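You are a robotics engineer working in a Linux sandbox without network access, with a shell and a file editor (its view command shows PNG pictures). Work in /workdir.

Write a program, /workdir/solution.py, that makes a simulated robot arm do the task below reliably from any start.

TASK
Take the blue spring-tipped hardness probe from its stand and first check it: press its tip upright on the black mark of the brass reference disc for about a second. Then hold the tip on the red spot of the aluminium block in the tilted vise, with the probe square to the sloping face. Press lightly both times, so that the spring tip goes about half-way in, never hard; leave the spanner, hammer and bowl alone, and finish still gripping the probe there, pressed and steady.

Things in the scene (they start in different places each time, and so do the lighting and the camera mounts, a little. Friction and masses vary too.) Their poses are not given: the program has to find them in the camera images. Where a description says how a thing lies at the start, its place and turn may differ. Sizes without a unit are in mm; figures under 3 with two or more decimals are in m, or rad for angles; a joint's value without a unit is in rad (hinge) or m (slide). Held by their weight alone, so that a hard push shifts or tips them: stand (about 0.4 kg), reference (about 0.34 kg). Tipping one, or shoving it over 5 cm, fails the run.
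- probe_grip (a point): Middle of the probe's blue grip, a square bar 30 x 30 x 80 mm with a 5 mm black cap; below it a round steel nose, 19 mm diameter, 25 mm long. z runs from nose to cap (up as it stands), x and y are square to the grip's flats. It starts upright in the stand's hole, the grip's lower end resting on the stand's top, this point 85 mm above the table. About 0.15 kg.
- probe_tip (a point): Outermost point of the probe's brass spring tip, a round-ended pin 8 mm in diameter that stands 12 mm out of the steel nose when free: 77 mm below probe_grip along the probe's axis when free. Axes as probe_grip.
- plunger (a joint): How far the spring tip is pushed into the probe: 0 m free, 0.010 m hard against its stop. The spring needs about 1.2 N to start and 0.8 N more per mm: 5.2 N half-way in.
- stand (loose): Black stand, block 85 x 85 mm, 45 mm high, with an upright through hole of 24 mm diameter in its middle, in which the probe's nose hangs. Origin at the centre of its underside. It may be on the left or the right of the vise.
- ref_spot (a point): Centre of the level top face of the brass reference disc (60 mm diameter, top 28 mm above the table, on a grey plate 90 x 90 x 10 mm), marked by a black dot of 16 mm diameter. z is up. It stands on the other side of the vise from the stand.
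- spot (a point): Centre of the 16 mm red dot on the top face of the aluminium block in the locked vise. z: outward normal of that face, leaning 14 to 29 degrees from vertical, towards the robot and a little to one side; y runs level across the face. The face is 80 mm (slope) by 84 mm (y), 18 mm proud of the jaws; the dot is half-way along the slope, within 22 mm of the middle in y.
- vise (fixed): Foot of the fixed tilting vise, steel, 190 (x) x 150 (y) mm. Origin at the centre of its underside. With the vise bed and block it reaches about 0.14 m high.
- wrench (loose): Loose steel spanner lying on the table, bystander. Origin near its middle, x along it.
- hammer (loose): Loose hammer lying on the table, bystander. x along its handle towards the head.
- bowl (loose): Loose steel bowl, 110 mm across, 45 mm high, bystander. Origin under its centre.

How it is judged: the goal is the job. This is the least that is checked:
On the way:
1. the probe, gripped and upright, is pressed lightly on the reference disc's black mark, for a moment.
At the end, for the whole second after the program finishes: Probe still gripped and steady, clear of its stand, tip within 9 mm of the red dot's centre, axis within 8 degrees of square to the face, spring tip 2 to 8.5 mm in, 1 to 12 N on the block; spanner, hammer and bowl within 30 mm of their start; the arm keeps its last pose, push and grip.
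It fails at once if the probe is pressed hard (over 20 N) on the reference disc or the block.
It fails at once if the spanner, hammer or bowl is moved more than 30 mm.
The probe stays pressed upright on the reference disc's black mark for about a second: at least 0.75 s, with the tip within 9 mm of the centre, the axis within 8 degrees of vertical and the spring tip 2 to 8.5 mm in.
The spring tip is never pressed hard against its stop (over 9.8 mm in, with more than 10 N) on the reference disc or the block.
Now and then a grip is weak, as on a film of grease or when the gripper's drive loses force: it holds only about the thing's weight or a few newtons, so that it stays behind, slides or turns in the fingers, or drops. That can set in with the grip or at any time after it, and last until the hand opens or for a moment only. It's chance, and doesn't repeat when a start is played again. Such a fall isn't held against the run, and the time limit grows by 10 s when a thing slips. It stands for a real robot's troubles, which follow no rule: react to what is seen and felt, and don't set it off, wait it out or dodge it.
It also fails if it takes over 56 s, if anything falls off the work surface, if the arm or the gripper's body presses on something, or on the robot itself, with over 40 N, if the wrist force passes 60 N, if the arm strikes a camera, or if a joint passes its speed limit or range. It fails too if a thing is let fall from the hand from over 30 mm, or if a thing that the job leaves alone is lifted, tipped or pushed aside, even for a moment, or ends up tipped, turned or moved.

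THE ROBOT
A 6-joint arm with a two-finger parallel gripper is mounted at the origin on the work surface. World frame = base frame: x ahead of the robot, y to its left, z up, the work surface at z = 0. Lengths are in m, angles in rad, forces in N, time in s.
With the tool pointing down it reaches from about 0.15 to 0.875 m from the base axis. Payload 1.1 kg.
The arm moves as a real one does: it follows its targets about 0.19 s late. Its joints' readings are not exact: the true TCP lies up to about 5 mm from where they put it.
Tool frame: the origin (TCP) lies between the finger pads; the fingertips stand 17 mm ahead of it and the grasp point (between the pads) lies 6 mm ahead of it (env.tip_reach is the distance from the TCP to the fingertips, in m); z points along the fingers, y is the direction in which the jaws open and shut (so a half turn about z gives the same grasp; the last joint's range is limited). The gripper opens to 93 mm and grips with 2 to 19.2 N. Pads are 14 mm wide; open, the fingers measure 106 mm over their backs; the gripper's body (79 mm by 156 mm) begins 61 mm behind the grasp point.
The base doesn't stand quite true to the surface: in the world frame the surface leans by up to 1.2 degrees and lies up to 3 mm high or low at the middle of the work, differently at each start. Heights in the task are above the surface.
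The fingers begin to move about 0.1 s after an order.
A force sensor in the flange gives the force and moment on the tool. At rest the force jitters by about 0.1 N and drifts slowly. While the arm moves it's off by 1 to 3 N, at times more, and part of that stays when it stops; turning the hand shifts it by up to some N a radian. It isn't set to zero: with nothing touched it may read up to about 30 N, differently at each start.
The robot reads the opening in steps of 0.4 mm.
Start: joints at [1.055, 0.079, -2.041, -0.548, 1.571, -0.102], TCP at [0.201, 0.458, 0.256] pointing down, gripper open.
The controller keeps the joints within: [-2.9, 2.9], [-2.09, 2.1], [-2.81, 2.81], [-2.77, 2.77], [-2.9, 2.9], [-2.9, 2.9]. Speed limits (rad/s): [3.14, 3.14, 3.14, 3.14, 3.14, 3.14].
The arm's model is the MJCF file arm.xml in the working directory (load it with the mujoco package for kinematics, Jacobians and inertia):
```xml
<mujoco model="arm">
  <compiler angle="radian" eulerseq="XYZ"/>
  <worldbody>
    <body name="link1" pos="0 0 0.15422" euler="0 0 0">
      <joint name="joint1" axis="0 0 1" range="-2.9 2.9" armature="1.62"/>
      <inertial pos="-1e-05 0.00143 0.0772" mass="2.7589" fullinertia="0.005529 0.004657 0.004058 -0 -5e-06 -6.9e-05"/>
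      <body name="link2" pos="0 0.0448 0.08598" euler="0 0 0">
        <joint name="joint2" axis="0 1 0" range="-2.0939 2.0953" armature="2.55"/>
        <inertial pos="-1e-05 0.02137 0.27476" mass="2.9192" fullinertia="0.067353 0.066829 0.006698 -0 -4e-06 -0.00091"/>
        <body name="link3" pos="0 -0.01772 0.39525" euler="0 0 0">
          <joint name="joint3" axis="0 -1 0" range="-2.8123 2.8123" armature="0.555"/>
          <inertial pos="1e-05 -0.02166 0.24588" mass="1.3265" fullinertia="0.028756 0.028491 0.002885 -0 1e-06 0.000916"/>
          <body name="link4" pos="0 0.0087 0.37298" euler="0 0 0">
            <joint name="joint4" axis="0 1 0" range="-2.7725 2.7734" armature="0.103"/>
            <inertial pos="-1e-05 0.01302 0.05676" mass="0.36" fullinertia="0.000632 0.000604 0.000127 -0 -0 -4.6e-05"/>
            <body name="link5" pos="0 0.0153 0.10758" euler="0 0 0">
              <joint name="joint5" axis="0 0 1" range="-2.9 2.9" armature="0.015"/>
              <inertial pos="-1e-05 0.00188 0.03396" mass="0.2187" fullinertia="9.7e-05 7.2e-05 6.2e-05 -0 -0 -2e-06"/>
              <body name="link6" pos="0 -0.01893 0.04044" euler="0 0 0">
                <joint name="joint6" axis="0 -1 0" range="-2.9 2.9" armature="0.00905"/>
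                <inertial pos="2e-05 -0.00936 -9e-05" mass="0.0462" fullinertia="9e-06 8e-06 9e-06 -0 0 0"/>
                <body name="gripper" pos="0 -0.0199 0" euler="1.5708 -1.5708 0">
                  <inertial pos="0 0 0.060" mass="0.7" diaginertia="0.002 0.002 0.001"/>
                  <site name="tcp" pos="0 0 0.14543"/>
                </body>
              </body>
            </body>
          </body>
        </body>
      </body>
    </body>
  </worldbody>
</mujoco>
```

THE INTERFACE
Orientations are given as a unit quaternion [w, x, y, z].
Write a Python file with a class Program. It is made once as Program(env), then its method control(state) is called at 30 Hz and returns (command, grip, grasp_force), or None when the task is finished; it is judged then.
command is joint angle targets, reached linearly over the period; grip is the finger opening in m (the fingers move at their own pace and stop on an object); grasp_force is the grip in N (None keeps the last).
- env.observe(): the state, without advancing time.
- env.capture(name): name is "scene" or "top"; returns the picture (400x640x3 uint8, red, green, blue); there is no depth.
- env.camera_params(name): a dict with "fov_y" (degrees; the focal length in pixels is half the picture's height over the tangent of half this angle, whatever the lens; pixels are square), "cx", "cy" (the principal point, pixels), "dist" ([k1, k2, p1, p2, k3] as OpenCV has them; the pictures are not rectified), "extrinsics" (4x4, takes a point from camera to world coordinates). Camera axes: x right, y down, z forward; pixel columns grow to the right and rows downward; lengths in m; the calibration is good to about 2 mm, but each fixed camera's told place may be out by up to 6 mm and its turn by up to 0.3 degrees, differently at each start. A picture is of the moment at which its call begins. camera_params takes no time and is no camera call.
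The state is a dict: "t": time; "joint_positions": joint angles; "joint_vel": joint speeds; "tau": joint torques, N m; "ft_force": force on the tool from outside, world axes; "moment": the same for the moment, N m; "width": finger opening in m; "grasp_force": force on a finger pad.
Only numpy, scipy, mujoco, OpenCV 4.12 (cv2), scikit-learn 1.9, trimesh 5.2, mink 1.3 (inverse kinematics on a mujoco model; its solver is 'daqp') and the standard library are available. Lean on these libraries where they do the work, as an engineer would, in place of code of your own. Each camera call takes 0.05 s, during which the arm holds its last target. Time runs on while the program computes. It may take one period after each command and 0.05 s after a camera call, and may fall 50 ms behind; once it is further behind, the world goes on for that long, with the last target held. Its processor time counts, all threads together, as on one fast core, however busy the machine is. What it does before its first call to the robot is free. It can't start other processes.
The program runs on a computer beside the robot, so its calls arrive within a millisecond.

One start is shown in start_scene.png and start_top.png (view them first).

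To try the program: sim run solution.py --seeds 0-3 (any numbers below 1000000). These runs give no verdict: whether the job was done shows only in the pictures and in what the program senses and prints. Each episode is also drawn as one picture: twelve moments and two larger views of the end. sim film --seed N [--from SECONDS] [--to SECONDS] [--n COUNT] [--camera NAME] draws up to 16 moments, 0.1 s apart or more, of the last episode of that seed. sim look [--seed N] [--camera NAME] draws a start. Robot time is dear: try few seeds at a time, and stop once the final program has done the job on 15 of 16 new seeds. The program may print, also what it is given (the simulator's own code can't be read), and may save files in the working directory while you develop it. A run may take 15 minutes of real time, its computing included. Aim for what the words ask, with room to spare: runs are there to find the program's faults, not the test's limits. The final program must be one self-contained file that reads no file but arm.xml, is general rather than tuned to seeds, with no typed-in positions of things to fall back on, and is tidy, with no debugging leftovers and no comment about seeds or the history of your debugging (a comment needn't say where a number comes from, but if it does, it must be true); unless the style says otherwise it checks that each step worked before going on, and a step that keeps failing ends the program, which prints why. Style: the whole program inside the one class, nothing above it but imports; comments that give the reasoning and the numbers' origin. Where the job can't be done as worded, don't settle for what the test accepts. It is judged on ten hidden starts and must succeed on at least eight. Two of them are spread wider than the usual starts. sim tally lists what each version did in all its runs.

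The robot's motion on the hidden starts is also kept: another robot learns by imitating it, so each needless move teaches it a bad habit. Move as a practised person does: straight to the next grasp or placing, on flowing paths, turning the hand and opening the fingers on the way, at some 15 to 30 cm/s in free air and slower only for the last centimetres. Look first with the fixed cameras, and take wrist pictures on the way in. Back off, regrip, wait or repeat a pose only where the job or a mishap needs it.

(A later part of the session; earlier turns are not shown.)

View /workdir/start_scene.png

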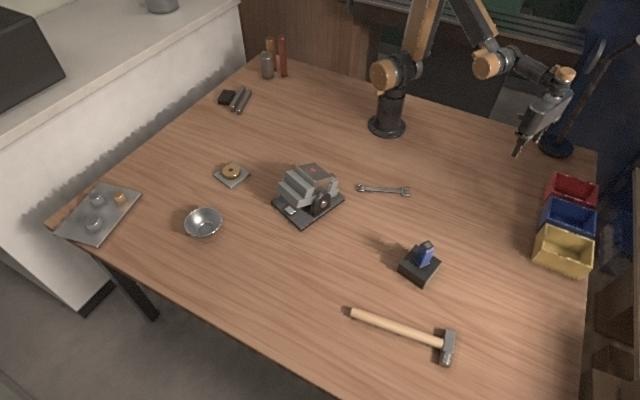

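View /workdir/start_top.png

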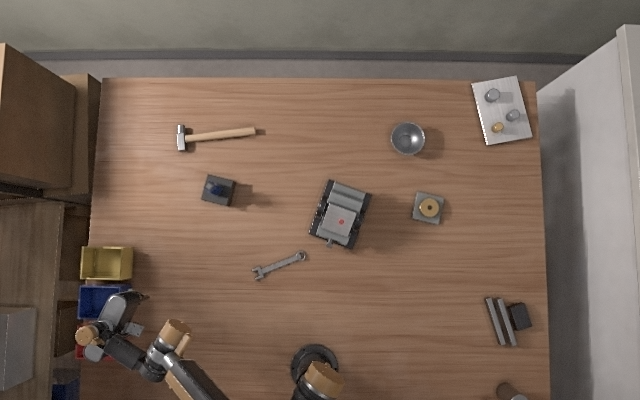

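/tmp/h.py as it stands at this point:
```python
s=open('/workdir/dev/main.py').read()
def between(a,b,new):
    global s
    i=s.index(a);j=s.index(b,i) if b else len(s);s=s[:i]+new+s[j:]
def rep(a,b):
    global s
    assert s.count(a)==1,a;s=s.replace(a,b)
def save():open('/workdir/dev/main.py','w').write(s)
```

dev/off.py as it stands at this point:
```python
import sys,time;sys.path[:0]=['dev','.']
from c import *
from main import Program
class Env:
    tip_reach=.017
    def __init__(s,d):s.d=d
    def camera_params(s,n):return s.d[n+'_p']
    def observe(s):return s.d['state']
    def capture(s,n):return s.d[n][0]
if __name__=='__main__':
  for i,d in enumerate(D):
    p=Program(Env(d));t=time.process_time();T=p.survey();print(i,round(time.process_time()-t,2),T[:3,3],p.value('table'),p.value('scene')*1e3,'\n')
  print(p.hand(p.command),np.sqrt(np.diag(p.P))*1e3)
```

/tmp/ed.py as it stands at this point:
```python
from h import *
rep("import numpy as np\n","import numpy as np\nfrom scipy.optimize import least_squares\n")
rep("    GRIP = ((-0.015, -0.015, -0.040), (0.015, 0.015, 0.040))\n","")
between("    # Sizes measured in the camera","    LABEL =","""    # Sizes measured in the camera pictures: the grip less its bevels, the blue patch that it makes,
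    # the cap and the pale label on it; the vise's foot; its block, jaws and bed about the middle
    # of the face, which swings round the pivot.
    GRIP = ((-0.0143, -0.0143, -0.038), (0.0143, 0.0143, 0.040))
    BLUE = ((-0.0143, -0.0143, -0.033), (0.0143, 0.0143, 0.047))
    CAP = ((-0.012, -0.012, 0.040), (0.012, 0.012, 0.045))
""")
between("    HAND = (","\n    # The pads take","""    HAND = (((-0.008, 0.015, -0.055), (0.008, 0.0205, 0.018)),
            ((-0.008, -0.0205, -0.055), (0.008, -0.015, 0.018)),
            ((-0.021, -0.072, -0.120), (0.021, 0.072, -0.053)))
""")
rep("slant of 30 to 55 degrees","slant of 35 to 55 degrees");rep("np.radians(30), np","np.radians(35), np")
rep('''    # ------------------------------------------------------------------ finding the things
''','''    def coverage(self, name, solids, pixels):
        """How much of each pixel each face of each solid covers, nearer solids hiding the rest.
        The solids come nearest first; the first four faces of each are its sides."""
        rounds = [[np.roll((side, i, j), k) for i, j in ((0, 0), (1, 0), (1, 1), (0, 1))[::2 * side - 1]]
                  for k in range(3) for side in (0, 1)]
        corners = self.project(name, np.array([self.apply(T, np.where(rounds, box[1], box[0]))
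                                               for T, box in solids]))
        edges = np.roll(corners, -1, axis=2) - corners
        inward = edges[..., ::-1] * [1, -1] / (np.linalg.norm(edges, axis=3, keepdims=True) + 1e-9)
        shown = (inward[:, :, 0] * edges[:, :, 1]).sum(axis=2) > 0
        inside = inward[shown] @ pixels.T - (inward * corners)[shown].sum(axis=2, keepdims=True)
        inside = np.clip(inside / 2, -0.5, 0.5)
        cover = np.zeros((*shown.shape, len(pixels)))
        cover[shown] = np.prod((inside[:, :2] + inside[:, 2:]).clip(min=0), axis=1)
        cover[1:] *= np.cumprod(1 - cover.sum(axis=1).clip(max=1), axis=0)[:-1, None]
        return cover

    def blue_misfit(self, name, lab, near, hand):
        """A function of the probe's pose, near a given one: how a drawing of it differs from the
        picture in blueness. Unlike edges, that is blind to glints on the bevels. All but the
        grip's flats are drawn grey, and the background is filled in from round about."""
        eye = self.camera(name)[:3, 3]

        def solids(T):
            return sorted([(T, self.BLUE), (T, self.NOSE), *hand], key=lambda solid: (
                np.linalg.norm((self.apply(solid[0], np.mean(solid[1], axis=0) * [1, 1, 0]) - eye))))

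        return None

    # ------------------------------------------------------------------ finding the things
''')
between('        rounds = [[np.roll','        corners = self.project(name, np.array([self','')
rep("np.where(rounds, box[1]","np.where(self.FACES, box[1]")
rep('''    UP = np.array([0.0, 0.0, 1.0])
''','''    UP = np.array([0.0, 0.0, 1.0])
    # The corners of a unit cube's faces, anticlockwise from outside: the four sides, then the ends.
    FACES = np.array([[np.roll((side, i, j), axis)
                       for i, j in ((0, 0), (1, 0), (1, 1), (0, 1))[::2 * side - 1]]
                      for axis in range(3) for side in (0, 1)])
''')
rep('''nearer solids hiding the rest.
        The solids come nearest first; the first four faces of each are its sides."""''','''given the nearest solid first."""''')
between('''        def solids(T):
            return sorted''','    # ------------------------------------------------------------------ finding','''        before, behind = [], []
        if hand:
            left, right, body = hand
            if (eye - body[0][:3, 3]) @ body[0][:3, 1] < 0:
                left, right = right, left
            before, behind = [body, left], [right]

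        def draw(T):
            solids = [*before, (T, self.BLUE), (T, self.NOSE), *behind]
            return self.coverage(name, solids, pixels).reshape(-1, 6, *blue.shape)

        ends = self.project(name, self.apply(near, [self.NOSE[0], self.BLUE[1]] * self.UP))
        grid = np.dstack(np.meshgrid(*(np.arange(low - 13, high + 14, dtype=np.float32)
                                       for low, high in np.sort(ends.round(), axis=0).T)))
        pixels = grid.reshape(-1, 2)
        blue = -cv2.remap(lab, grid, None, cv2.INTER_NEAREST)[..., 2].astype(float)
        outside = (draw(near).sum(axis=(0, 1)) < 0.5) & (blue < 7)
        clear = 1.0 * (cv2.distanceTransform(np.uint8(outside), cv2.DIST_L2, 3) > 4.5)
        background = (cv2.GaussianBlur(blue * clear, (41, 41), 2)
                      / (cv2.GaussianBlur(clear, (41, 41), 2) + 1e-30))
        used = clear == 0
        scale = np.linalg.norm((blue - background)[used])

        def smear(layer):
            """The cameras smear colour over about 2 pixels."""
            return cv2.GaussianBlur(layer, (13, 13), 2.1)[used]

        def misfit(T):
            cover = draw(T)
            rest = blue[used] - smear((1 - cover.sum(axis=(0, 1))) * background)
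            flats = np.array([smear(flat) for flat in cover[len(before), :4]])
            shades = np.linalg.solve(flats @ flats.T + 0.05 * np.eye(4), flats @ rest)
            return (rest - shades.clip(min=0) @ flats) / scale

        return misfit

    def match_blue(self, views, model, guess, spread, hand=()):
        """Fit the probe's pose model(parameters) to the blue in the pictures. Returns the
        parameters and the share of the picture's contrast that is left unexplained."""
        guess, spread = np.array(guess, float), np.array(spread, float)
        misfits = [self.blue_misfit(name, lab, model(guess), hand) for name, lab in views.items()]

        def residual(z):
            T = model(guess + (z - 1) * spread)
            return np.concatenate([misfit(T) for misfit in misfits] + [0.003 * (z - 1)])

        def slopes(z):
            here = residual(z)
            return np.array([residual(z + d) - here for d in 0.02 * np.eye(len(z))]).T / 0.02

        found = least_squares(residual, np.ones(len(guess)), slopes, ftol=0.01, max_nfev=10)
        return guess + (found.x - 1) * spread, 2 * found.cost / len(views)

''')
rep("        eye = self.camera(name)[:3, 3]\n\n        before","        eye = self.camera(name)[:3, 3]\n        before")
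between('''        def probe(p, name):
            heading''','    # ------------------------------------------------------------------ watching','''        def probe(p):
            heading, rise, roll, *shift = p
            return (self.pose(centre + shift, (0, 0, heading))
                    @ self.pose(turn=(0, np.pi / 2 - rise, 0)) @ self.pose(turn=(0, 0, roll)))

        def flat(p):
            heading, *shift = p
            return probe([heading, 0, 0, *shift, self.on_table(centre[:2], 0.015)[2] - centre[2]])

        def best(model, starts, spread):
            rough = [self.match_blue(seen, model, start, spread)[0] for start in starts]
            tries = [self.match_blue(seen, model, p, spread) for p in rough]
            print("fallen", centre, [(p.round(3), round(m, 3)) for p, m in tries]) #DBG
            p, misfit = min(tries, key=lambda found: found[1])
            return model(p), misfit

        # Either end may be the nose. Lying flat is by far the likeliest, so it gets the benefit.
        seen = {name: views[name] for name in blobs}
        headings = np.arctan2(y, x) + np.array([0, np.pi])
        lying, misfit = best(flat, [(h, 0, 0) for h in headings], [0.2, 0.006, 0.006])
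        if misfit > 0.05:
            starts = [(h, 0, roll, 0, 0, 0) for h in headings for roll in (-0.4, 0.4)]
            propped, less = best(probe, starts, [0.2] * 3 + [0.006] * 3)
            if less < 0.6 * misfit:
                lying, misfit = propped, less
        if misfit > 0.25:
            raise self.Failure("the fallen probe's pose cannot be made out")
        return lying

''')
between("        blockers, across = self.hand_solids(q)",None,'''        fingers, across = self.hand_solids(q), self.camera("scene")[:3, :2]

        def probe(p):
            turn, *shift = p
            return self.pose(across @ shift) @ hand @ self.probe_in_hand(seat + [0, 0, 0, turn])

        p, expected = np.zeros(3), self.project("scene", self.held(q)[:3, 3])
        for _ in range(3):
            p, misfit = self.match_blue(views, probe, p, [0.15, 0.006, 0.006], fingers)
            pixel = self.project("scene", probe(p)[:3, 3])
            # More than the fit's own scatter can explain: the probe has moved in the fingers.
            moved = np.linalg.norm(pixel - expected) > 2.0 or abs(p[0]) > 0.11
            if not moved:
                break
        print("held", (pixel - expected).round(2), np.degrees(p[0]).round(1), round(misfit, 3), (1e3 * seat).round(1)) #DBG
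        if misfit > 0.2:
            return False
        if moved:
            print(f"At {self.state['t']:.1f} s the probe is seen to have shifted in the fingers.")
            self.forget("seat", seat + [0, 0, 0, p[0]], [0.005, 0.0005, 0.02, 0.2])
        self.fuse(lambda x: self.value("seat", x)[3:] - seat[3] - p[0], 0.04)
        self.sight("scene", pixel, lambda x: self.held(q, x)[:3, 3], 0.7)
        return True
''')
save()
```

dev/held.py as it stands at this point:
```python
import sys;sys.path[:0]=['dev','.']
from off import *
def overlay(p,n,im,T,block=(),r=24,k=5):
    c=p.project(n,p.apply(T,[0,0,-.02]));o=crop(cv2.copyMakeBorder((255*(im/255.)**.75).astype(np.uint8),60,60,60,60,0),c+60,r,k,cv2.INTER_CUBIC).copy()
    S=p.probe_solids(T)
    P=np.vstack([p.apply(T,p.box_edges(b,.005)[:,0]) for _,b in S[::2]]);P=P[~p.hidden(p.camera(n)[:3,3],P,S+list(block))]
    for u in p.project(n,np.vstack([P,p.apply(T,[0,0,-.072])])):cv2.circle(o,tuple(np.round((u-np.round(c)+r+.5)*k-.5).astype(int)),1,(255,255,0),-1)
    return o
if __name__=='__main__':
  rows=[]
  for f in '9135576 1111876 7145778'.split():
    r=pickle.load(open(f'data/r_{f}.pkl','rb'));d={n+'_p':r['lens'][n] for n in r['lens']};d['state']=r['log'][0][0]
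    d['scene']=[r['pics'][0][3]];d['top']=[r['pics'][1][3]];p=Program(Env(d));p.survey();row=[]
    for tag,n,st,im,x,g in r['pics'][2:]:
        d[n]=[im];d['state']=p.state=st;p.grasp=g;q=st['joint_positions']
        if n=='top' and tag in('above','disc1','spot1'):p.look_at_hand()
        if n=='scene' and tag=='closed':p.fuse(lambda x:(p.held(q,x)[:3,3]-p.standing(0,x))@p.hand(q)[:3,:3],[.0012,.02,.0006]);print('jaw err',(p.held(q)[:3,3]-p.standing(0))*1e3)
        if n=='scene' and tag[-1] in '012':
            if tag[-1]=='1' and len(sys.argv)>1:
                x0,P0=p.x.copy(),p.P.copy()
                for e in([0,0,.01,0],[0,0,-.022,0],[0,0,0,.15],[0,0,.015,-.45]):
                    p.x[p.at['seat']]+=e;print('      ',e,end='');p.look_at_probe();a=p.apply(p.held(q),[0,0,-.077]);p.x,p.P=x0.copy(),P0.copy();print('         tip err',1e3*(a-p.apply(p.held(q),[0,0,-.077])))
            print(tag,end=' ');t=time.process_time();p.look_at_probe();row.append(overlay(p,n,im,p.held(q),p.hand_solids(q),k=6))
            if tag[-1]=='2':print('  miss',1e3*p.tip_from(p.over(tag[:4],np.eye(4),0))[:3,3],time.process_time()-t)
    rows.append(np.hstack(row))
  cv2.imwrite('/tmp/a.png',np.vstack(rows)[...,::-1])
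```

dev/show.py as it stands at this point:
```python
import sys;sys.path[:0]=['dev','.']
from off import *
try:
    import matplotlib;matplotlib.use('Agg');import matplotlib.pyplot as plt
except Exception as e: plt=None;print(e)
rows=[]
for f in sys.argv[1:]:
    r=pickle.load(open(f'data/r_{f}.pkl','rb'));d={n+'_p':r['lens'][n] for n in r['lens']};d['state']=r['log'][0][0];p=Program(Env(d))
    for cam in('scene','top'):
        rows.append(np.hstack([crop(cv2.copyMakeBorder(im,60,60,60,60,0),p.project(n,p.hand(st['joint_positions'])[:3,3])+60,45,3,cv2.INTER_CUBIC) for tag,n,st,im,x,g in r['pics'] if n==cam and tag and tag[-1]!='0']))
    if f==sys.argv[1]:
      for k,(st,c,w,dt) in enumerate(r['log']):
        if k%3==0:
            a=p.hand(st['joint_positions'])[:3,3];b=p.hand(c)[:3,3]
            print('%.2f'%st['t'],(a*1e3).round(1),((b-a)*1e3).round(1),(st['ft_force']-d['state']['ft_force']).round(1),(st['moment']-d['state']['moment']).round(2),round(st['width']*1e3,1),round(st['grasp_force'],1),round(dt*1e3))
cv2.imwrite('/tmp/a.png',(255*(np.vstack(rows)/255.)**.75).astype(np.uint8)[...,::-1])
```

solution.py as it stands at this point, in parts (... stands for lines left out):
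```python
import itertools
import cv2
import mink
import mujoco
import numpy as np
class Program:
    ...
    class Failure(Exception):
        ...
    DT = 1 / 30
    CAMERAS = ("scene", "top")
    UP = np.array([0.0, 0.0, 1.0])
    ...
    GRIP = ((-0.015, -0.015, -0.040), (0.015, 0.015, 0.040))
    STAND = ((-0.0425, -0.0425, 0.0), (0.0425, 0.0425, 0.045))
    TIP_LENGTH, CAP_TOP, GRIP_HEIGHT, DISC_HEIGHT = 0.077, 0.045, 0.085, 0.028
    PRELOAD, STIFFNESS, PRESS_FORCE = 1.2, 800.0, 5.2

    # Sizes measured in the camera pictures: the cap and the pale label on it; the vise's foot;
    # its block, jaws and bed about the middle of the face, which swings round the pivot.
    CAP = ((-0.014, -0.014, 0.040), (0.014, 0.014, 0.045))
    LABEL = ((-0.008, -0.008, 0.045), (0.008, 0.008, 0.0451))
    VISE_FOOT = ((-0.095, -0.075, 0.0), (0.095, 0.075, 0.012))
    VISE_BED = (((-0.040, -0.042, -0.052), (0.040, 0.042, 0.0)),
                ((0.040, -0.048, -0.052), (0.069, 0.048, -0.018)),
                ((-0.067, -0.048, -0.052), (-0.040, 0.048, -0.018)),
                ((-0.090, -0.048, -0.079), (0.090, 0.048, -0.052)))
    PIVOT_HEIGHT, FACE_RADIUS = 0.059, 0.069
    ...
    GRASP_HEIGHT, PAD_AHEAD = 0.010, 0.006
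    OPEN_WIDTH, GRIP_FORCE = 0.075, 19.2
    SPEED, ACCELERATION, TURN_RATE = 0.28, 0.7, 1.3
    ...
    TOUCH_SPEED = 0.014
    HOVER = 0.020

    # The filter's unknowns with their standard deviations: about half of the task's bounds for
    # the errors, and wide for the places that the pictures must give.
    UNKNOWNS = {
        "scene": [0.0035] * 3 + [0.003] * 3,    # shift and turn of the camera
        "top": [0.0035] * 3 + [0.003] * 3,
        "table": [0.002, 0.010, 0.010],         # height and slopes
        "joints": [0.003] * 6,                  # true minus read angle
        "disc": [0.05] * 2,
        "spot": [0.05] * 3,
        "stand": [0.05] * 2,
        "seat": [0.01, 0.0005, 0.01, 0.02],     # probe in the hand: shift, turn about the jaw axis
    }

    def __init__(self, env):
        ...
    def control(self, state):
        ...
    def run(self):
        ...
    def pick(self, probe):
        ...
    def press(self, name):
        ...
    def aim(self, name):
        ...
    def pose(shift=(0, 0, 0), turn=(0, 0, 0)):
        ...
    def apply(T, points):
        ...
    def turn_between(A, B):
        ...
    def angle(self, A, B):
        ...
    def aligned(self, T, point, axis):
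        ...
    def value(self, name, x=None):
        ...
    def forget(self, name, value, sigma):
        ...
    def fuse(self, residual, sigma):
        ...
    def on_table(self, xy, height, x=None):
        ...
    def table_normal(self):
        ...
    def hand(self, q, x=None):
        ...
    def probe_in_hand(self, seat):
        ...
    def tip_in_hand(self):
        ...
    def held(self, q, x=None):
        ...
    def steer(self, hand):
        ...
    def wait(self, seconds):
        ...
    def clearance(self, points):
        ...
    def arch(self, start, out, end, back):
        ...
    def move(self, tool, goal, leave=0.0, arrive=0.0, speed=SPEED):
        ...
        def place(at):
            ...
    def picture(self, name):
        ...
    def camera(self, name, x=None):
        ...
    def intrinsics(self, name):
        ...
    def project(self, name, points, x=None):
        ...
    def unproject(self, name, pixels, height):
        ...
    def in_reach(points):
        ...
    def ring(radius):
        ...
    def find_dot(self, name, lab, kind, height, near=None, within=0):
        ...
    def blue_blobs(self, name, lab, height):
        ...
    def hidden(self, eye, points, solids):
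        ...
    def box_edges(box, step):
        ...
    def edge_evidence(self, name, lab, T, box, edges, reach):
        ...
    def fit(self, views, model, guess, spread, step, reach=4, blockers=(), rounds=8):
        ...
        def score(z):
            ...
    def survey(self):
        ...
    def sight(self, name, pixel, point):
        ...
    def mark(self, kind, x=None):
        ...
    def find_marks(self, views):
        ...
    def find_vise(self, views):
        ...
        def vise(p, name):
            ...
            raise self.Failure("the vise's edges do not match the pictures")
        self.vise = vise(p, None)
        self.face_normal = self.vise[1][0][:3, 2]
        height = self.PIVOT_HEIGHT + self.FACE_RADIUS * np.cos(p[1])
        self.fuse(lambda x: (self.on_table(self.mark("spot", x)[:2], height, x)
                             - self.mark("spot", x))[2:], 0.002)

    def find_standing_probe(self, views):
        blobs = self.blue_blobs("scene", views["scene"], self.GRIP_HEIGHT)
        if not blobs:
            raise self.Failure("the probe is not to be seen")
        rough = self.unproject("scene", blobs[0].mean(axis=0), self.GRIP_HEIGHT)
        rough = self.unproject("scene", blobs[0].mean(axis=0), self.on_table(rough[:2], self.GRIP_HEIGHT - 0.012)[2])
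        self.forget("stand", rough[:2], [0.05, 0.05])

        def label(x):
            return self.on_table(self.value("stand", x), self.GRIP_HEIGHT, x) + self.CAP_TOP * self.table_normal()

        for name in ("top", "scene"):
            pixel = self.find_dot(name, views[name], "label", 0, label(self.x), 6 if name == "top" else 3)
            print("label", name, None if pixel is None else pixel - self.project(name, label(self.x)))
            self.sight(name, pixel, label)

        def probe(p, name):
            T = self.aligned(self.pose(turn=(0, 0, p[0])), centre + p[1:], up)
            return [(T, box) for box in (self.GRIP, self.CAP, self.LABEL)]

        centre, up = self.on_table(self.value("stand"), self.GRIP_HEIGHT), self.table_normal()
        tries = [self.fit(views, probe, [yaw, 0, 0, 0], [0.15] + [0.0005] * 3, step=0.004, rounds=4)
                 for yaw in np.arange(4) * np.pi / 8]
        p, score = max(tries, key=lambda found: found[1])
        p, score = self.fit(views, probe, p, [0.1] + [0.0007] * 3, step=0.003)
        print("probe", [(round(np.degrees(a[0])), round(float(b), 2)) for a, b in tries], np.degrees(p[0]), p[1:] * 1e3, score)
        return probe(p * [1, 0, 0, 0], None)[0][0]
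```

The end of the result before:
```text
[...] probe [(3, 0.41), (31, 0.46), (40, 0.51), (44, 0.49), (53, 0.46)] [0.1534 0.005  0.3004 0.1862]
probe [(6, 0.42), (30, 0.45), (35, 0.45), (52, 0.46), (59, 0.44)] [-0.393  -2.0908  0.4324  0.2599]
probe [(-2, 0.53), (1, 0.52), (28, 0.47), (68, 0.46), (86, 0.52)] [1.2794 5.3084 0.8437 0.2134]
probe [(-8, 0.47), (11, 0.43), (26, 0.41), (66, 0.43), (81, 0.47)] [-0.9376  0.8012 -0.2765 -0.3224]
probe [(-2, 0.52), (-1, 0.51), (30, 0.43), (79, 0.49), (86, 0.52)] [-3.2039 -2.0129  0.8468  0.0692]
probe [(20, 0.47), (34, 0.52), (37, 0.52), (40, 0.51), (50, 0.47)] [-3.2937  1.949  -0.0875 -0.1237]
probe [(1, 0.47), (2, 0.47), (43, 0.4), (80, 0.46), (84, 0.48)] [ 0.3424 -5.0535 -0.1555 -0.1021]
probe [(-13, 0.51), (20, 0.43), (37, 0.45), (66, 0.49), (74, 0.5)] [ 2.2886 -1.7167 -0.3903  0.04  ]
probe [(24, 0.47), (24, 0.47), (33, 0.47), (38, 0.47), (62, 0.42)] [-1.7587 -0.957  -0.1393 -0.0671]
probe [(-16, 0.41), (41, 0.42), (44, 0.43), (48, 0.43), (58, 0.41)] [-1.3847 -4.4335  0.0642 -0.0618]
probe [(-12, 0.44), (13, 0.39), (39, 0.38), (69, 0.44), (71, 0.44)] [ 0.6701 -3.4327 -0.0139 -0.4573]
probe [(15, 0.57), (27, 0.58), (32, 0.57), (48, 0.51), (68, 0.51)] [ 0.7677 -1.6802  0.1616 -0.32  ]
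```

```bash
cd /workdir; cat > /tmp/ed.py <<'E'
from h import *
rep("    GRIP = ((-0.0143, -0.0143, -0.038), (0.0143, 0.0143, 0.040))\n","")
rep("    NOSE = (","    GRIP = ((-0.015, -0.015, -0.040), (0.015, 0.015, 0.040))\n    NOSE = (")
rep("""the grip less its bevels, the blue patch that it makes,
    # the cap and the pale label on it; the vise's foot; its block, jaws and bed about the middle
    # of the face, which swings round the pivot.""","""the box that best matches the grip's patch of blue,
    # the cap and the pale label on it; the vise's foot; its block, jaws and bed about the middle
    # of the face, which swings round the pivot.""")
rep("CAP = ((-0.012, -0.012, 0.040), (0.012, 0.012, 0.045))","CAP = ((-0.014, -0.014, 0.040), (0.014, 0.014, 0.045))")
rep("slant of 35 to 55 degrees","slant of 50 to 65 degrees");rep("np.radians(35), np.radians(55)","np.radians(50), np.radians(65)")
between("            rest = blue[used]","        return misfit\n","""            whole, flats = cover.sum(axis=(0, 1)), cover[len(before), :4]
            rest = blue[used] - smear((1 - whole) * background)
            layers = np.array([smear(layer) for layer in (*flats, whole - flats.sum(axis=0))])
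            shades = np.linalg.solve(layers @ layers.T + np.diag([0.05] * 4 + [20]), layers @ rest)
            return (rest - shades @ layers) / scale

""")
rep('''        centre, up = self.standing(0), self.table_normal()
        tries = []
        for yaw in np.arange(5) * np.pi / 10:
            p = [yaw, 0, 0, 0, 0]
            for slack in (0.003, 0.001):
                p, score = self.fit(views, probe, p, [0.12, slack, slack, 0.0005, 0.0005],
                                    step=0.004, blockers=blockers, rounds=6)
            tries.append((p, score))
        p, score = max(tries, key=lambda found: found[1])
''','''        def refine(p):
            return self.fit(views, probe, p, [0.12] + [0.001] * 4, step=0.004, blockers=blockers)

        # The patch of blue gives the place, and then the edges give the turn.
        centre, up = self.standing(0), self.table_normal()
        rough, misfit = min((self.match_blue({"scene": views["scene"]},
                                             lambda p: probe(p, "scene")[0][0],
                                             [yaw, 0, 0], [0.3, 0.005, 0.005])
                             for yaw in (0, np.pi / 4)), key=lambda found: found[1])
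        tries = [refine([rough[0] + k * np.pi / 8, *rough[1:], 0, 0]) for k in range(-1, 3)]
        p, score = refine(max(tries, key=lambda found: found[1])[0])
        print("probe blue", np.degrees(rough[0]).round(), rough[1:] * 1e3, round(misfit, 3), "final", np.degrees(p[0]).round(), round(score, 2)) #DBG
''')
save()
E
python /tmp/ed.py; OMP_NUM_THREADS=1 python dev/held.py | grep -v "seen to have"; python dev/off.py | grep probe
```

```text
vise [-19.0719  23.8338] [18.4552  0.8129 -0.3609 -0.631 ] 0.45869049430268
probe blue 45.0 [0.6038 1.3824] 0.009 final 44.0 0.49
probe [(30, 0.46), (43, 0.48), (57, 0.44), (99, 0.39)] [ 0.4556  1.5246 -0.3984 -1.1512]
hand [1.3  1.55] 0.43
jaw err [ 0.0027 -0.0907  0.0049]
disc0 held [-0.44 -0.11] -1.9 0.018 [ 4.1 -0.   1.3  0.1]
disc1 held [-0.11 -0.16] -1.5 0.019 [ 4.   0.   1.3 -4. ]
hand [ 1.   -0.85] 0.34
disc2 held [ 0.41 -0.49] -0.8 0.022 [ 4.2 -0.   0.3 -6.8]
  miss [ 1.0236 -0.6222 -4.7054] 0.05680917200000013
spot0 held [ 0.03 -0.13] -0.6 0.025 [ 4.1 -0.1  0.1 -8.2]
spot1 held [ 0.09 -0.05] -1.0 0.028 [ 4.1 -0.1 -0.  -9.1]
hand [-0.3  0.3] 0.46
spot2 held [-0.11  0.19] -0.9 0.038 [  4.1  -0.    0.1 -10.6]
  miss [-0.2733 -0.6285 -6.2203] 0.0691431950000001
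vise [18.1892 19.3135] [-4.2631 -0.9378 -0.4168 -0.6234] 0.550745830260539
probe blue 29.0 [0.9102 0.3772] 0.009 final 39.0 0.48
probe [(21, 0.42), (32, 0.45), (41, 0.47), (62, 0.41)] [ 0.1266 -0.2379  0.4637 -0.3716]
hand [0.7 1.6] 0.39
jaw err [-0.5344  0.566   0.002 ]
disc0 held [-0.53 -1.06] 0.1 0.025 [3.2 0.  0.3 0.1]
disc1 held [-0.34 -0.4 ] -0.6 0.023 [ 2.5  0.  -0.   0.3]
hand [0. 0.] 0.33
disc2 held [-0.17 -0.26] -0.1 0.024 [ 2.3  0.  -0.1 -0.8]
  miss [-1.3528 -0.4716 -6.3076] 0.05576963899999976
spot0 held [0.04 0.06] -5.3 0.014 [ 2.2  0.  -0.1 -0.9]
spot1 held [0.01 0.14] -4.4 0.013 [ 2.3  0.  -0.1 -9.3]
hand [0.   0.15] 0.38
spot2 held [0.2  0.11] -3.2 0.014 [  2.4   0.    0.1 -15.7]
  miss [-2.4087 -0.8062 -5.2611] 0.05468864100000026
vise [-16.4629  21.7778] [ 9.595   0.4324  0.0548 -1.3798] 0.5605055798615444
probe blue -3.0 [1.4942 7.5157] 0.006 final 5.0 0.52
probe [(-19, 0.49), (-2, 0.52), (9, 0.52), (35, 0.46)] [ 0.484   6.115   1.4077 -0.9994]
hand [0.3 2. ] 0.33
jaw err [-5.2143 -0.023   0.0241]
disc0 held [-0.78 -0.84] 3.0 0.03 [0.3 0.  2.7 0. ]
disc1 held [-0.15 -0.03] 1.5 0.034 [-0.5 -0.   2.3  6.3]
hand [ 1.   -2.85] 0.32
disc2 held [2.79 0.26] -5.8 0.028 [ 0.7 -0.1 -0.6  9.3]
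  miss [ 0.0699 -3.1451  0.9373] 0.09770580699999964
spot0 held [-2.11  0.34] 5.4 0.029 [  6.5  -0.1  -4.8 -87.9]
spot1 held [-0.34  0.05] 0.0 0.034 [ 2.2 -0.1 -0.7  4. ]
hand [0.15 0.3 ] 0.4
spot2 held [-0.17  0.16] -0.8 0.033 [ 2.  -0.1 -0.2  4.1]
  miss [-2.4618 -0.8795 -4.5005] 0.057951000999999724
probe blue 45.0 [0.6763 1.3584] 0.009 final 44.0 0.49
probe [(32, 0.46), (43, 0.49), (56, 0.45), (99, 0.39)] [ 0.5125  1.3844 -0.2948 -1.2137]
probe blue 29.0 [0.8592 0.5443] 0.009 final 39.0 0.48
probe [(21, 0.42), (31, 0.46), (42, 0.47), (62, 0.41)] [ 0.155  -0.4392  0.2405 -0.5331]
probe blue -3.0 [1.444  7.4945] 0.006 final 5.0 0.52
probe [(-18, 0.49), (-2, 0.52), (9, 0.52), (36, 0.45)] [ 0.4287  6.0579  1.6488 -1.2512]
probe blue -11.0 [-2.7264  2.3178] 0.016 final -12.0 0.46
probe [(-24, 0.42), (-11, 0.46), (7, 0.43), (26, 0.41)] [-2.2279  1.5593 -0.3106  0.3181]
probe blue -8.0 [-2.3445  0.2687] 0.008 final -3.0 0.53
probe [(-21, 0.47), (-2, 0.53), (4, 0.49), (35, 0.46)] [-3.6654 -1.0924  2.0604 -1.0338]
probe blue 31.0 [-4.3407  4.482 ] 0.009 final 36.0 0.51
probe [(23, 0.49), (36, 0.52), (42, 0.49), (66, 0.42)] [-3.8006  2.5122  0.8971  0.3227]
probe blue -1.0 [-0.5982 -4.7823] 0.01 final -4.0 0.48
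probe [(-12, 0.45), (-3, 0.48), (10, 0.44), (46, 0.4)] [-0.5194 -5.4642  0.4945  0.3294]
probe blue -15.0 [0.2492 0.8459] 0.012 final -15.0 0.49
probe [(-31, 0.46), (-14, 0.48), (5, 0.44), (28, 0.43)] [ 1.8766 -0.9018  0.0048 -0.8391]
probe blue 25.0 [-1.5112  1.518 ] 0.015 final 25.0 0.46
probe [(12, 0.44), (26, 0.46), (38, 0.44), (67, 0.4)] [-1.4451  0.9466 -0.2905 -0.0101]
probe blue 42.0 [-2.372  -2.4326] 0.017 final 46.0 0.42
probe [(28, 0.38), (44, 0.42), (54, 0.4), (85, 0.38)] [-3.0382 -3.7007  0.0444  0.5104]
probe blue -9.0 [ 0.2949 -2.6724] 0.011 final -9.0 0.44
probe [(-22, 0.41), (-10, 0.44), (8, 0.39), (36, 0.37)] [ 0.7817 -3.3223 -0.2158 -0.4032]
probe blue 26.0 [-0.1767  2.1924] 0.008 final 27.0 0.58
probe [(13, 0.53), (26, 0.57), (46, 0.54), (65, 0.5)] [-0.191   0.189   0.8509 -0.271 ]
```

```bash
cd /workdir; cat > /tmp/ed.py <<'E'
from h import *
between("    def fit_standing","    def find_standing_probe",'''    def fit_standing(self, views, blockers):
        """Fit the probe in its hole: its patch of blue gives the place, as the scene camera sees
        it, and then its edges give the turn. Returns the pose and the blue's misfit."""
        centre, up = self.standing(0), self.table_normal()

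        def upright(p, name="scene"):
            yaw, *shift = p
            place = centre + self.camera(name)[:3, :2] @ shift
            return self.aligned(self.pose(turn=(0, 0, yaw)), place, up)

        def solids(p, name):
            T = upright([p[0], *(p[1:3] if name == "scene" else p[3:])], name)
            return [(T, box) for box in (self.GRIP, self.CAP, self.LABEL)]

        def refine(p):
            return self.fit(views, solids, p, [0.12] + [0.001] * 4, step=0.004, blockers=blockers)

        tries = [self.match_blue({"scene": views["scene"]}, upright, [yaw, 0, 0], [0.3, 0.005, 0.005])
                 for yaw in (0, np.pi / 4)]
        (yaw, *shift), misfit = min(tries, key=lambda found: found[1])
        tries = [refine([yaw + turn, *shift, 0, 0]) for turn in (-0.3, -0.1, 0.1, 0.3)]
        p, _ = refine(max(tries, key=lambda found: found[1])[0])
        print("probe", np.degrees([yaw, p[0]]).round(), np.round(shift, 4), round(misfit, 3)) #DBG
        return upright([p[0], *shift]), misfit

''')
rep('''            seen, score = self.fit_standing(views, self.vise)
            if score > 0.3:''','''            seen, misfit = self.fit_standing(views, self.vise)
            if misfit < 0.2:''')
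between('''        lab = self.picture("scene")
        seen, score''',"            return self.aligned(seen",'''        hand = self.hand_solids(self.state["joint_positions"])
        views = {"scene": self.picture("scene")}
        pixel = self.project("scene", self.standing(-0.025))
        if cv2.getRectSubPix(views["scene"][..., 2].copy(), (5, 5), tuple(pixel)).mean() > -5:
            return None
        seen, misfit = self.fit_standing(views, self.vise + hand[2:])
        if misfit < 0.1 and np.linalg.norm(seen[:3, 3] - self.standing(0)) < 0.012:
''')
between("    def probe_solids","    def hand_solids","")
rep('"joints": [0.003] * 6,                  #','"joints": [0.004] * 6,                  #')
rep('''        if misfit > 0.2:
            return False''','''        if misfit > 0.12:
            return False''')
save()
E
python /tmp/ed.py; sed -i 's/S=p.probe_solids(T)/S=[(T,b) for b in (p.GRIP,p.CAP,p.LABEL)]/' dev/held.py; python dev/off.py | grep probe | head -3; cat dev/main.py dev/wrap.txt > dev/logged.py; sim run dev/logged.py --seeds 6-9
```

```text
probe [45. 42.] [0.0007 0.0014] 0.009
probe [29. 38.] [0.0009 0.0005] 0.009
probe [-3.  1.] [0.0014 0.0075] 0.006
seed 6: ran (14.42 s, 0.24 s of it while the program computed)
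  peaks (forces smoothed over 0.04 s; joint_speed as a share of its limit): {'wrist_N': 3.52, 'joint_speed': 0.32}
  printed:
    vise [-4.67401621 26.1546982 ] [ 4.7238854   1.3339048  -0.17264096 -0.56323221] 0.49213449174389445
    probe [-1.  1.] [-0.0007 -0.0047] 0.01
    hand [ 1.55 -0.55] 0.21
    held [-0.08 -0.56] 2.3 0.024 [-0.1 -0.   0.6 -0. ]
    hand [0.3 0.3] 0.34
    held [ 0.01 -0.05] -0.6 0.027 [ 0.1 -0.   0.2  4.9]
    held [-0.01 -0.34] -1.3 0.029 [ 0.1 -0.   0.2  3.8]
    On the disc: 5.1 N, 0.4 mm and 0.2 degrees off.
    held [0.17 0.46] 0.7 0.032 [-0.1 -0.   0.3  1.5]
    hand [2.45 0.45] 0.36
    held [-0.14  0.14] -0.0 0.036 [ 3.1  0.  -1.   2.7]
    held [0.13 0.3 ] -1.4 0.022 [ 3.1  0.  -0.8  2.6]
    On the spot: 4.6 N, 0.5 mm and 0.1 degrees off.
    FILE data/r_6752393.pkl
seed 7: ran (15.02 s, 0.23 s of it while the program computed)
  peaks (forces smoothed over 0.04 s; joint_speed as a share of its limit): {'wrist_N': 3.79, 'joint_speed': 0.27}
  printed:
    vise [-10.76973772  18.04038942] [15.60787979  0.77791871 -0.02400061 -0.80486606] 0.48193678547081703
    probe [-15. -15.] [0.0004 0.0011] 0.012
    hand [2.  1.7] 0.34
    held [ 0.27 -1.84] 0.2 0.022 [ 0.  -0.   0.6  0. ]
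    hand [-1.7  0.3] 0.37
    held [-0.08 -0.89] 0.8 0.022 [-0.8 -0.1 -1.6  0.4]
    held [-0.02 -0.74] -0.0 0.031 [-0.9 -0.1 -1.9  1.9]
    On the disc: 4.9 N, 0.4 mm and 0.0 degrees off.
    held [-0.2 -0.1] 1.0 0.027 [-0.8 -0.1 -2.1  1.8]
    hand [0.7 0.7] 0.39
    held [-0.09 -0.45] 0.2 0.015 [-0.5 -0.1 -2.1  3.5]
    held [-0.01 -0.2 ] 1.0 0.038 [-0.7 -0.1 -2.3  3.8]
    On the spot: 4.9 N, 0.6 mm and 0.1 degrees off.
    FILE data/r_7818184.pkl
seed 8: ran (15.17 s, 0.22 s of it while the program computed)
  peaks (forces smoothed over 0.04 s; joint_speed as a share of its limit): {'wrist_N': 4.31, 'joint_speed': 0.29}
  printed:
    vise [10.96825377 25.70287172] [-4.84052651  1.60386673  0.42170616  0.01257592] 0.5004523983328745
    probe [25. 25.] [-0.0015  0.0015] 0.015
    hand [ 3.   -0.85] 0.34
    held [-0.14 -2.21] -3.0 0.038 [-0.4 -0.   0.7 -0. ]
    At 5.7 s the probe is seen to have shifted in the fingers.
    hand [1.85 1.3 ] 0.41
    held [-0.32 -0.32] 1.0 0.037 [ -1.9  -0.   -1.7 -52.7]
    held [-0.38 -0.52] 1.9 0.041 [ -1.6  -0.   -2.6 -43.9]
    On the disc: 5.1 N, 1.2 mm and 0.7 degrees off.
    held [-0.22  1.16] -0.2 0.013 [ -2.8   0.   -1.7 -33.1]
    hand [ 0.15 -0.4 ] 0.46
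    held [0.08 0.43] 0.4 0.017 [ -3.4   0.1   1.  -33.9]
    held [-0.09  0.56] 0.8 0.019 [ -3.6   0.1   1.6 -32.4]
    On the spot: 5.1 N, 0.7 mm and 0.2 degrees off.
    FILE data/r_338088.pkl
seed 9: ran (13.25 s, 0.2 s of it while the program computed)
  peaks (forces smoothed over 0.04 s; joint_speed as a share of its limit): {'wrist_N': 3.97, 'joint_speed': 0.38}
  printed:
    vise [11.30876044 22.09454703] [17.60622647  1.02974748  0.23341143  0.89510122] 0.5201939600548039
    probe [42. 44.] [-0.0023 -0.0023] 0.017
    hand [-0.7 -1.3] 0.38
    held [ 0.19 -0.68] -1.1 0.02 [-0.2 -0.   0.5 -0. ]
    hand [-0.7  1. ] 0.37
    held [-0.1  -0.62] -0.5 0.025 [-0.2 -0.  -0.2 -2.4]
    held [-0.22 -0.61] -1.3 0.028 [-0.3 -0.  -0.5 -3.3]
    On the disc: 4.9 N, 0.6 mm and 0.2 degrees off.
    held [-0.08 -0.19] -0.1 0.021 [-0.6 -0.1 -0.1 -5.6]
    hand [-0.15  0.15] 0.32
    held [-0.66 -0.02] -1.2 0.03 [-0.7 -0.1 -0.1 -5.7]
    held [-0.39 -0.08] 1.1 0.022 [-1.  -0.1  0.2 -7.5]
    On the spot: 5.0 N, 0.5 mm and 0.1 degrees off.
    FILE data/r_8496269.pkl
seed 6 drawn, picture: /workdir/pics/film_19_6.png
seed 7 drawn, picture: /workdir/pics/film_19_7.png
seed 8 drawn, picture: /workdir/pics/film_19_8.png
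seed 9 drawn, picture: /workdir/pics/film_19_9.png
4 run
```

```bash
cd /workdir; cat > dev/tips.py <<'E'
import sys,io,contextlib;sys.path[:0]=['dev','.']
from held import *
def load(f):
    r=pickle.load(open(f'data/r_{f}.pkl','rb'));d={n+'_p':r['lens'][n] for n in r['lens']};d['state']=r['log'][0][0]
    d['scene']=[r['pics'][0][3]];d['top']=[r['pics'][1][3]];p=Program(Env(d))
    with contextlib.redirect_stdout(io.StringIO()):p.survey()
    return r,d,p
if __name__=='__main__':
  T=[]
  for f in sys.argv[1:]:
    r,d,p=load(f);px={k:p.project('scene',p.mark(k)) for k in('disc','spot')};x0=p.x.copy()
    for k in px:
        c=[a for a in r['pics'][2:] if a[1]=='scene' and a[5] is not None]
        def dist(a):p.x=a[4];p.grasp=a[5];return np.linalg.norm(p.apply(p.held(a[2]['joint_positions']),[0,0,-.072])-p.mark(k))-1e-4*a[2]['t']
        a=min(c,key=dist);p.x=x0;o=crop((255*(a[3]/255.)**.75).astype(np.uint8),px[k],14,8,cv2.INTER_CUBIC).copy()
        t=np.linspace(0,6.28,16);G=p.over(k,np.eye(4),0)
        for u in p.project('scene',p.apply(G,np.vstack([np.c_[.009*np.cos(t),.009*np.sin(t),0*t],[0,0,0],[0,0,.01],[0,0,.02]]))):cv2.circle(o,tuple(np.round((u-np.round(px[k])+14.5)*8-.5).astype(int)),1,(0,255,0),-1)
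        T.append(o)
  T+=[T[0]*0]*(-len(T)%8)
  cv2.imwrite('/tmp/a.png',np.vstack([np.hstack(T[i:i+8]) for i in range(0,len(T),8)])[...,::-1])
E
python dev/tips.py 6752393 7818184 338088 8496269
cat > dev/cal.py <<'E'
import sys;sys.path[:0]=['dev','.']
from tips import *
import re,copy
R=[load(f) for f in sys.argv[1:]];X=[(p.x.copy(),p.P.copy()) for r,d,p in R]
def replay():
  out=[]
  for (r,d,p),(x,P) in zip(R,X):
    p.x,p.P=x.copy(),P.copy();pics=r['pics'][2:]
    if pics[0][0]:
        g={(a[0],a[1]):a for a in pics};pics=[g['above','top']]+[g[k+i,n] for k in('disc','spot') for i,n in(('0','scene'),('0','top'),('1','scene'),('2','scene'))]
    b=io.StringIO();c=[]
    with contextlib.redirect_stdout(b):
      for i,(tag,n,st,im,_,g) in enumerate(pics):
        d[n]=[im];d['state']=p.state=st;p.grasp=g;q=st['joint_positions']
        (p.look_at_hand if n=='top' else p.look_at_probe)()
        if i==0:
            k=next(k for k,l in enumerate(r['log']) if l[0]['grasp_force']>15);q=r['log'][k+3][0]['joint_positions']
            p.fuse(lambda x:(p.held(q,x)[:3,3]-p.standing(0,x))@p.hand(q)[:3,:3],[.0012,.02,.0006])
        if i in(4,8):
            h=lambda x:(p.apply(p.held(q,x),[0,0,-.0723])-p.mark('disc' if i==4 else 'spot',x))@p.held(q)[:3,2:3];c.append(h(p.x)[0]*1e3);p.fuse(h,.0012)
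    v=[[float(a) for a in re.findall(r'-?\d+\.?\d*',l)[:3]] for l in b.getvalue().split('\n') if l[:2] in('ha','he')]
    out.append([*v[0][:2],*v[2][:2],*v[6][:2],*v[1],*v[4],*v[5],*v[8],*c])
  return np.array(out)
if __name__=='__main__':
  np.set_printoptions(precision=1,linewidth=200);o=replay();print(o);np.set_printoptions(precision=2)
  for lo,hi,z in((-.033,.047,.22),(-.031,.049,.22),(-.033,.051,.22),(-.029,.047,.22),(-.033,.047,.223),(-.033,.047,.217),(-.033,.047,.226)):
    Program.BLUE=((-.0143,-.0143,lo),(.0143,.0143,hi));Program.COVER_RIMS=(-z,-z+.014);o=replay();print(lo,hi,z,'\n',o.mean(0),'\n',np.sqrt((o*o).mean(0)))
E
OMP_NUM_THREADS=1 python dev/cal.py 9135576 1111876 7145778 6752393 7818184 338088 8496269
```

View /tmp/a.png

```text
[[ 1.3  1.6  1.  -0.7 -0.5 -0.1 -0.4 -0.1 -1.9  0.4 -0.5 -0.8 -0.  -0.1 -0.6 -0.2  0.2 -0.8 -0.  -1.5]
 [ 0.7  1.7  0.3 -0.4 -0.6  0.3 -0.5 -1.3  0.1 -0.1 -0.3  0.  -0.1  0.  -5.3  0.1  0.1 -3.4 -1.7 -0.3]
 [ 0.5  2.1  0.6 -2.5  0.   0.1 -0.6 -1.3  3.5  1.9  0.1 -2.8 -0.2 -0.  -0.1 -0.1  0.2 -1.3  1.2 -0.1]
 [ 1.6 -0.6  0.3  0.3  2.5  0.3 -0.1 -0.6  2.3 -0.  -0.3 -1.3  0.2  0.5  0.7  0.1  0.3 -1.4  1.4 -1. ]
 [ 2.   1.7 -1.7  0.5  0.7  0.7  0.3 -1.8  0.2 -0.  -0.7  0.1 -0.2 -0.   1.   0.  -0.2  1.  -2.9  1.3]
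 [ 3.  -0.8  1.9  1.3  0.1 -0.4 -0.1 -2.2 -3.  -0.4 -0.5  1.9 -0.2  1.2 -0.2 -0.1  0.6  0.8  3.6 -1.8]
 [-0.7 -1.3 -0.7  1.  -0.1  0.1  0.2 -0.7 -1.1 -0.2 -0.6 -1.3 -0.1 -0.2 -0.1 -0.4 -0.1  1.1  2.6 -0.2]]
-0.033 0.047 0.22 
 [ 1.19  0.63  0.23 -0.09  0.3   0.15 -0.18 -1.15  0.01  0.22 -0.42 -0.6  -0.09  0.18 -0.66 -0.07  0.15 -0.57  0.59 -0.52] 
 [1.62 1.49 1.09 1.2  1.01 0.36 0.36 1.33 2.12 0.76 0.48 1.49 0.16 0.49 2.07 0.19 0.27 1.63 2.21 1.1 ]
-0.031 0.049 0.22 
 [ 1.19  0.63  0.19 -0.06  0.26  0.18 -0.16 -0.74 -0.27  0.18 -0.41 -0.91 -0.11  0.47 -0.76 -0.12  0.37 -0.59 -0.28 -1.33] 
 [1.62 1.49 0.86 1.21 0.97 0.38 0.41 1.   1.83 0.61 0.47 1.14 0.22 0.54 2.17 0.21 0.41 1.49 1.91 1.72]
-0.033 0.051 0.22 
 [ 1.19  0.63  0.15 -0.21  0.32  0.16 -0.21 -1.03 -0.1   0.33 -0.28 -2.14 -0.28  0.22 -1.14 -0.16  0.24 -0.04  0.4  -1.23] 
 [1.62 1.49 0.88 1.21 1.01 0.4  0.39 1.23 3.31 1.02 0.48 2.68 0.69 0.5  3.85 0.33 0.37 1.52 2.44 1.86]
-0.029 0.047 0.22 
 [ 1.19  0.63  0.21  0.06  0.29  0.22 -0.18 -0.6   0.51  0.28 -0.38 -0.69 -0.35  0.63  0.84 -0.22  0.44  0.61 -0.25 -1.65] 
 [1.62 1.49 0.87 1.12 0.97 0.46 0.48 0.87 1.8  0.86 0.45 1.61 0.7  0.68 1.96 0.34 0.46 0.9  2.22 1.95]
-0.033 0.047 0.223 
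 [ 1.43  0.74  0.15 -0.01  0.35 -0.35 -0.21 -1.07 -0.03  0.18 -0.43 -0.5  -0.15  0.26 -0.73 -0.1   0.17 -0.59  0.5  -0.52] 
 [2.   1.62 1.43 1.18 1.24 0.58 0.41 1.26 2.17 0.7  0.5  1.44 0.2  0.6  2.15 0.2  0.3  1.67 2.37 1.06]
-0.033 0.047 0.217 
 [ 0.95  0.6   0.4  -0.26  0.16  0.61 -0.12 -1.19 -0.23  0.17 -0.45 -0.56 -0.06  0.11 -0.61 -0.07  0.13 -0.47  0.76 -0.51] 
 [1.38 1.42 1.13 1.29 0.85 0.66 0.27 1.37 1.6  0.56 0.48 1.15 0.17 0.38 2.12 0.19 0.25 1.62 2.13 1.13]
-0.033 0.047 0.226 
 [ 1.58  0.76  0.1   0.11  0.43 -0.79 -0.22 -0.98 -0.11  0.18 -0.41 -0.3  -0.17  0.33 -0.79 -0.1   0.19 -0.66  0.36 -0.53] 
 [2.35 1.73 1.91 1.2  1.47 1.03 0.48 1.18 2.38 0.73 0.49 1.57 0.24 0.7  2.12 0.21 0.31 1.69 2.47 1.02]
```

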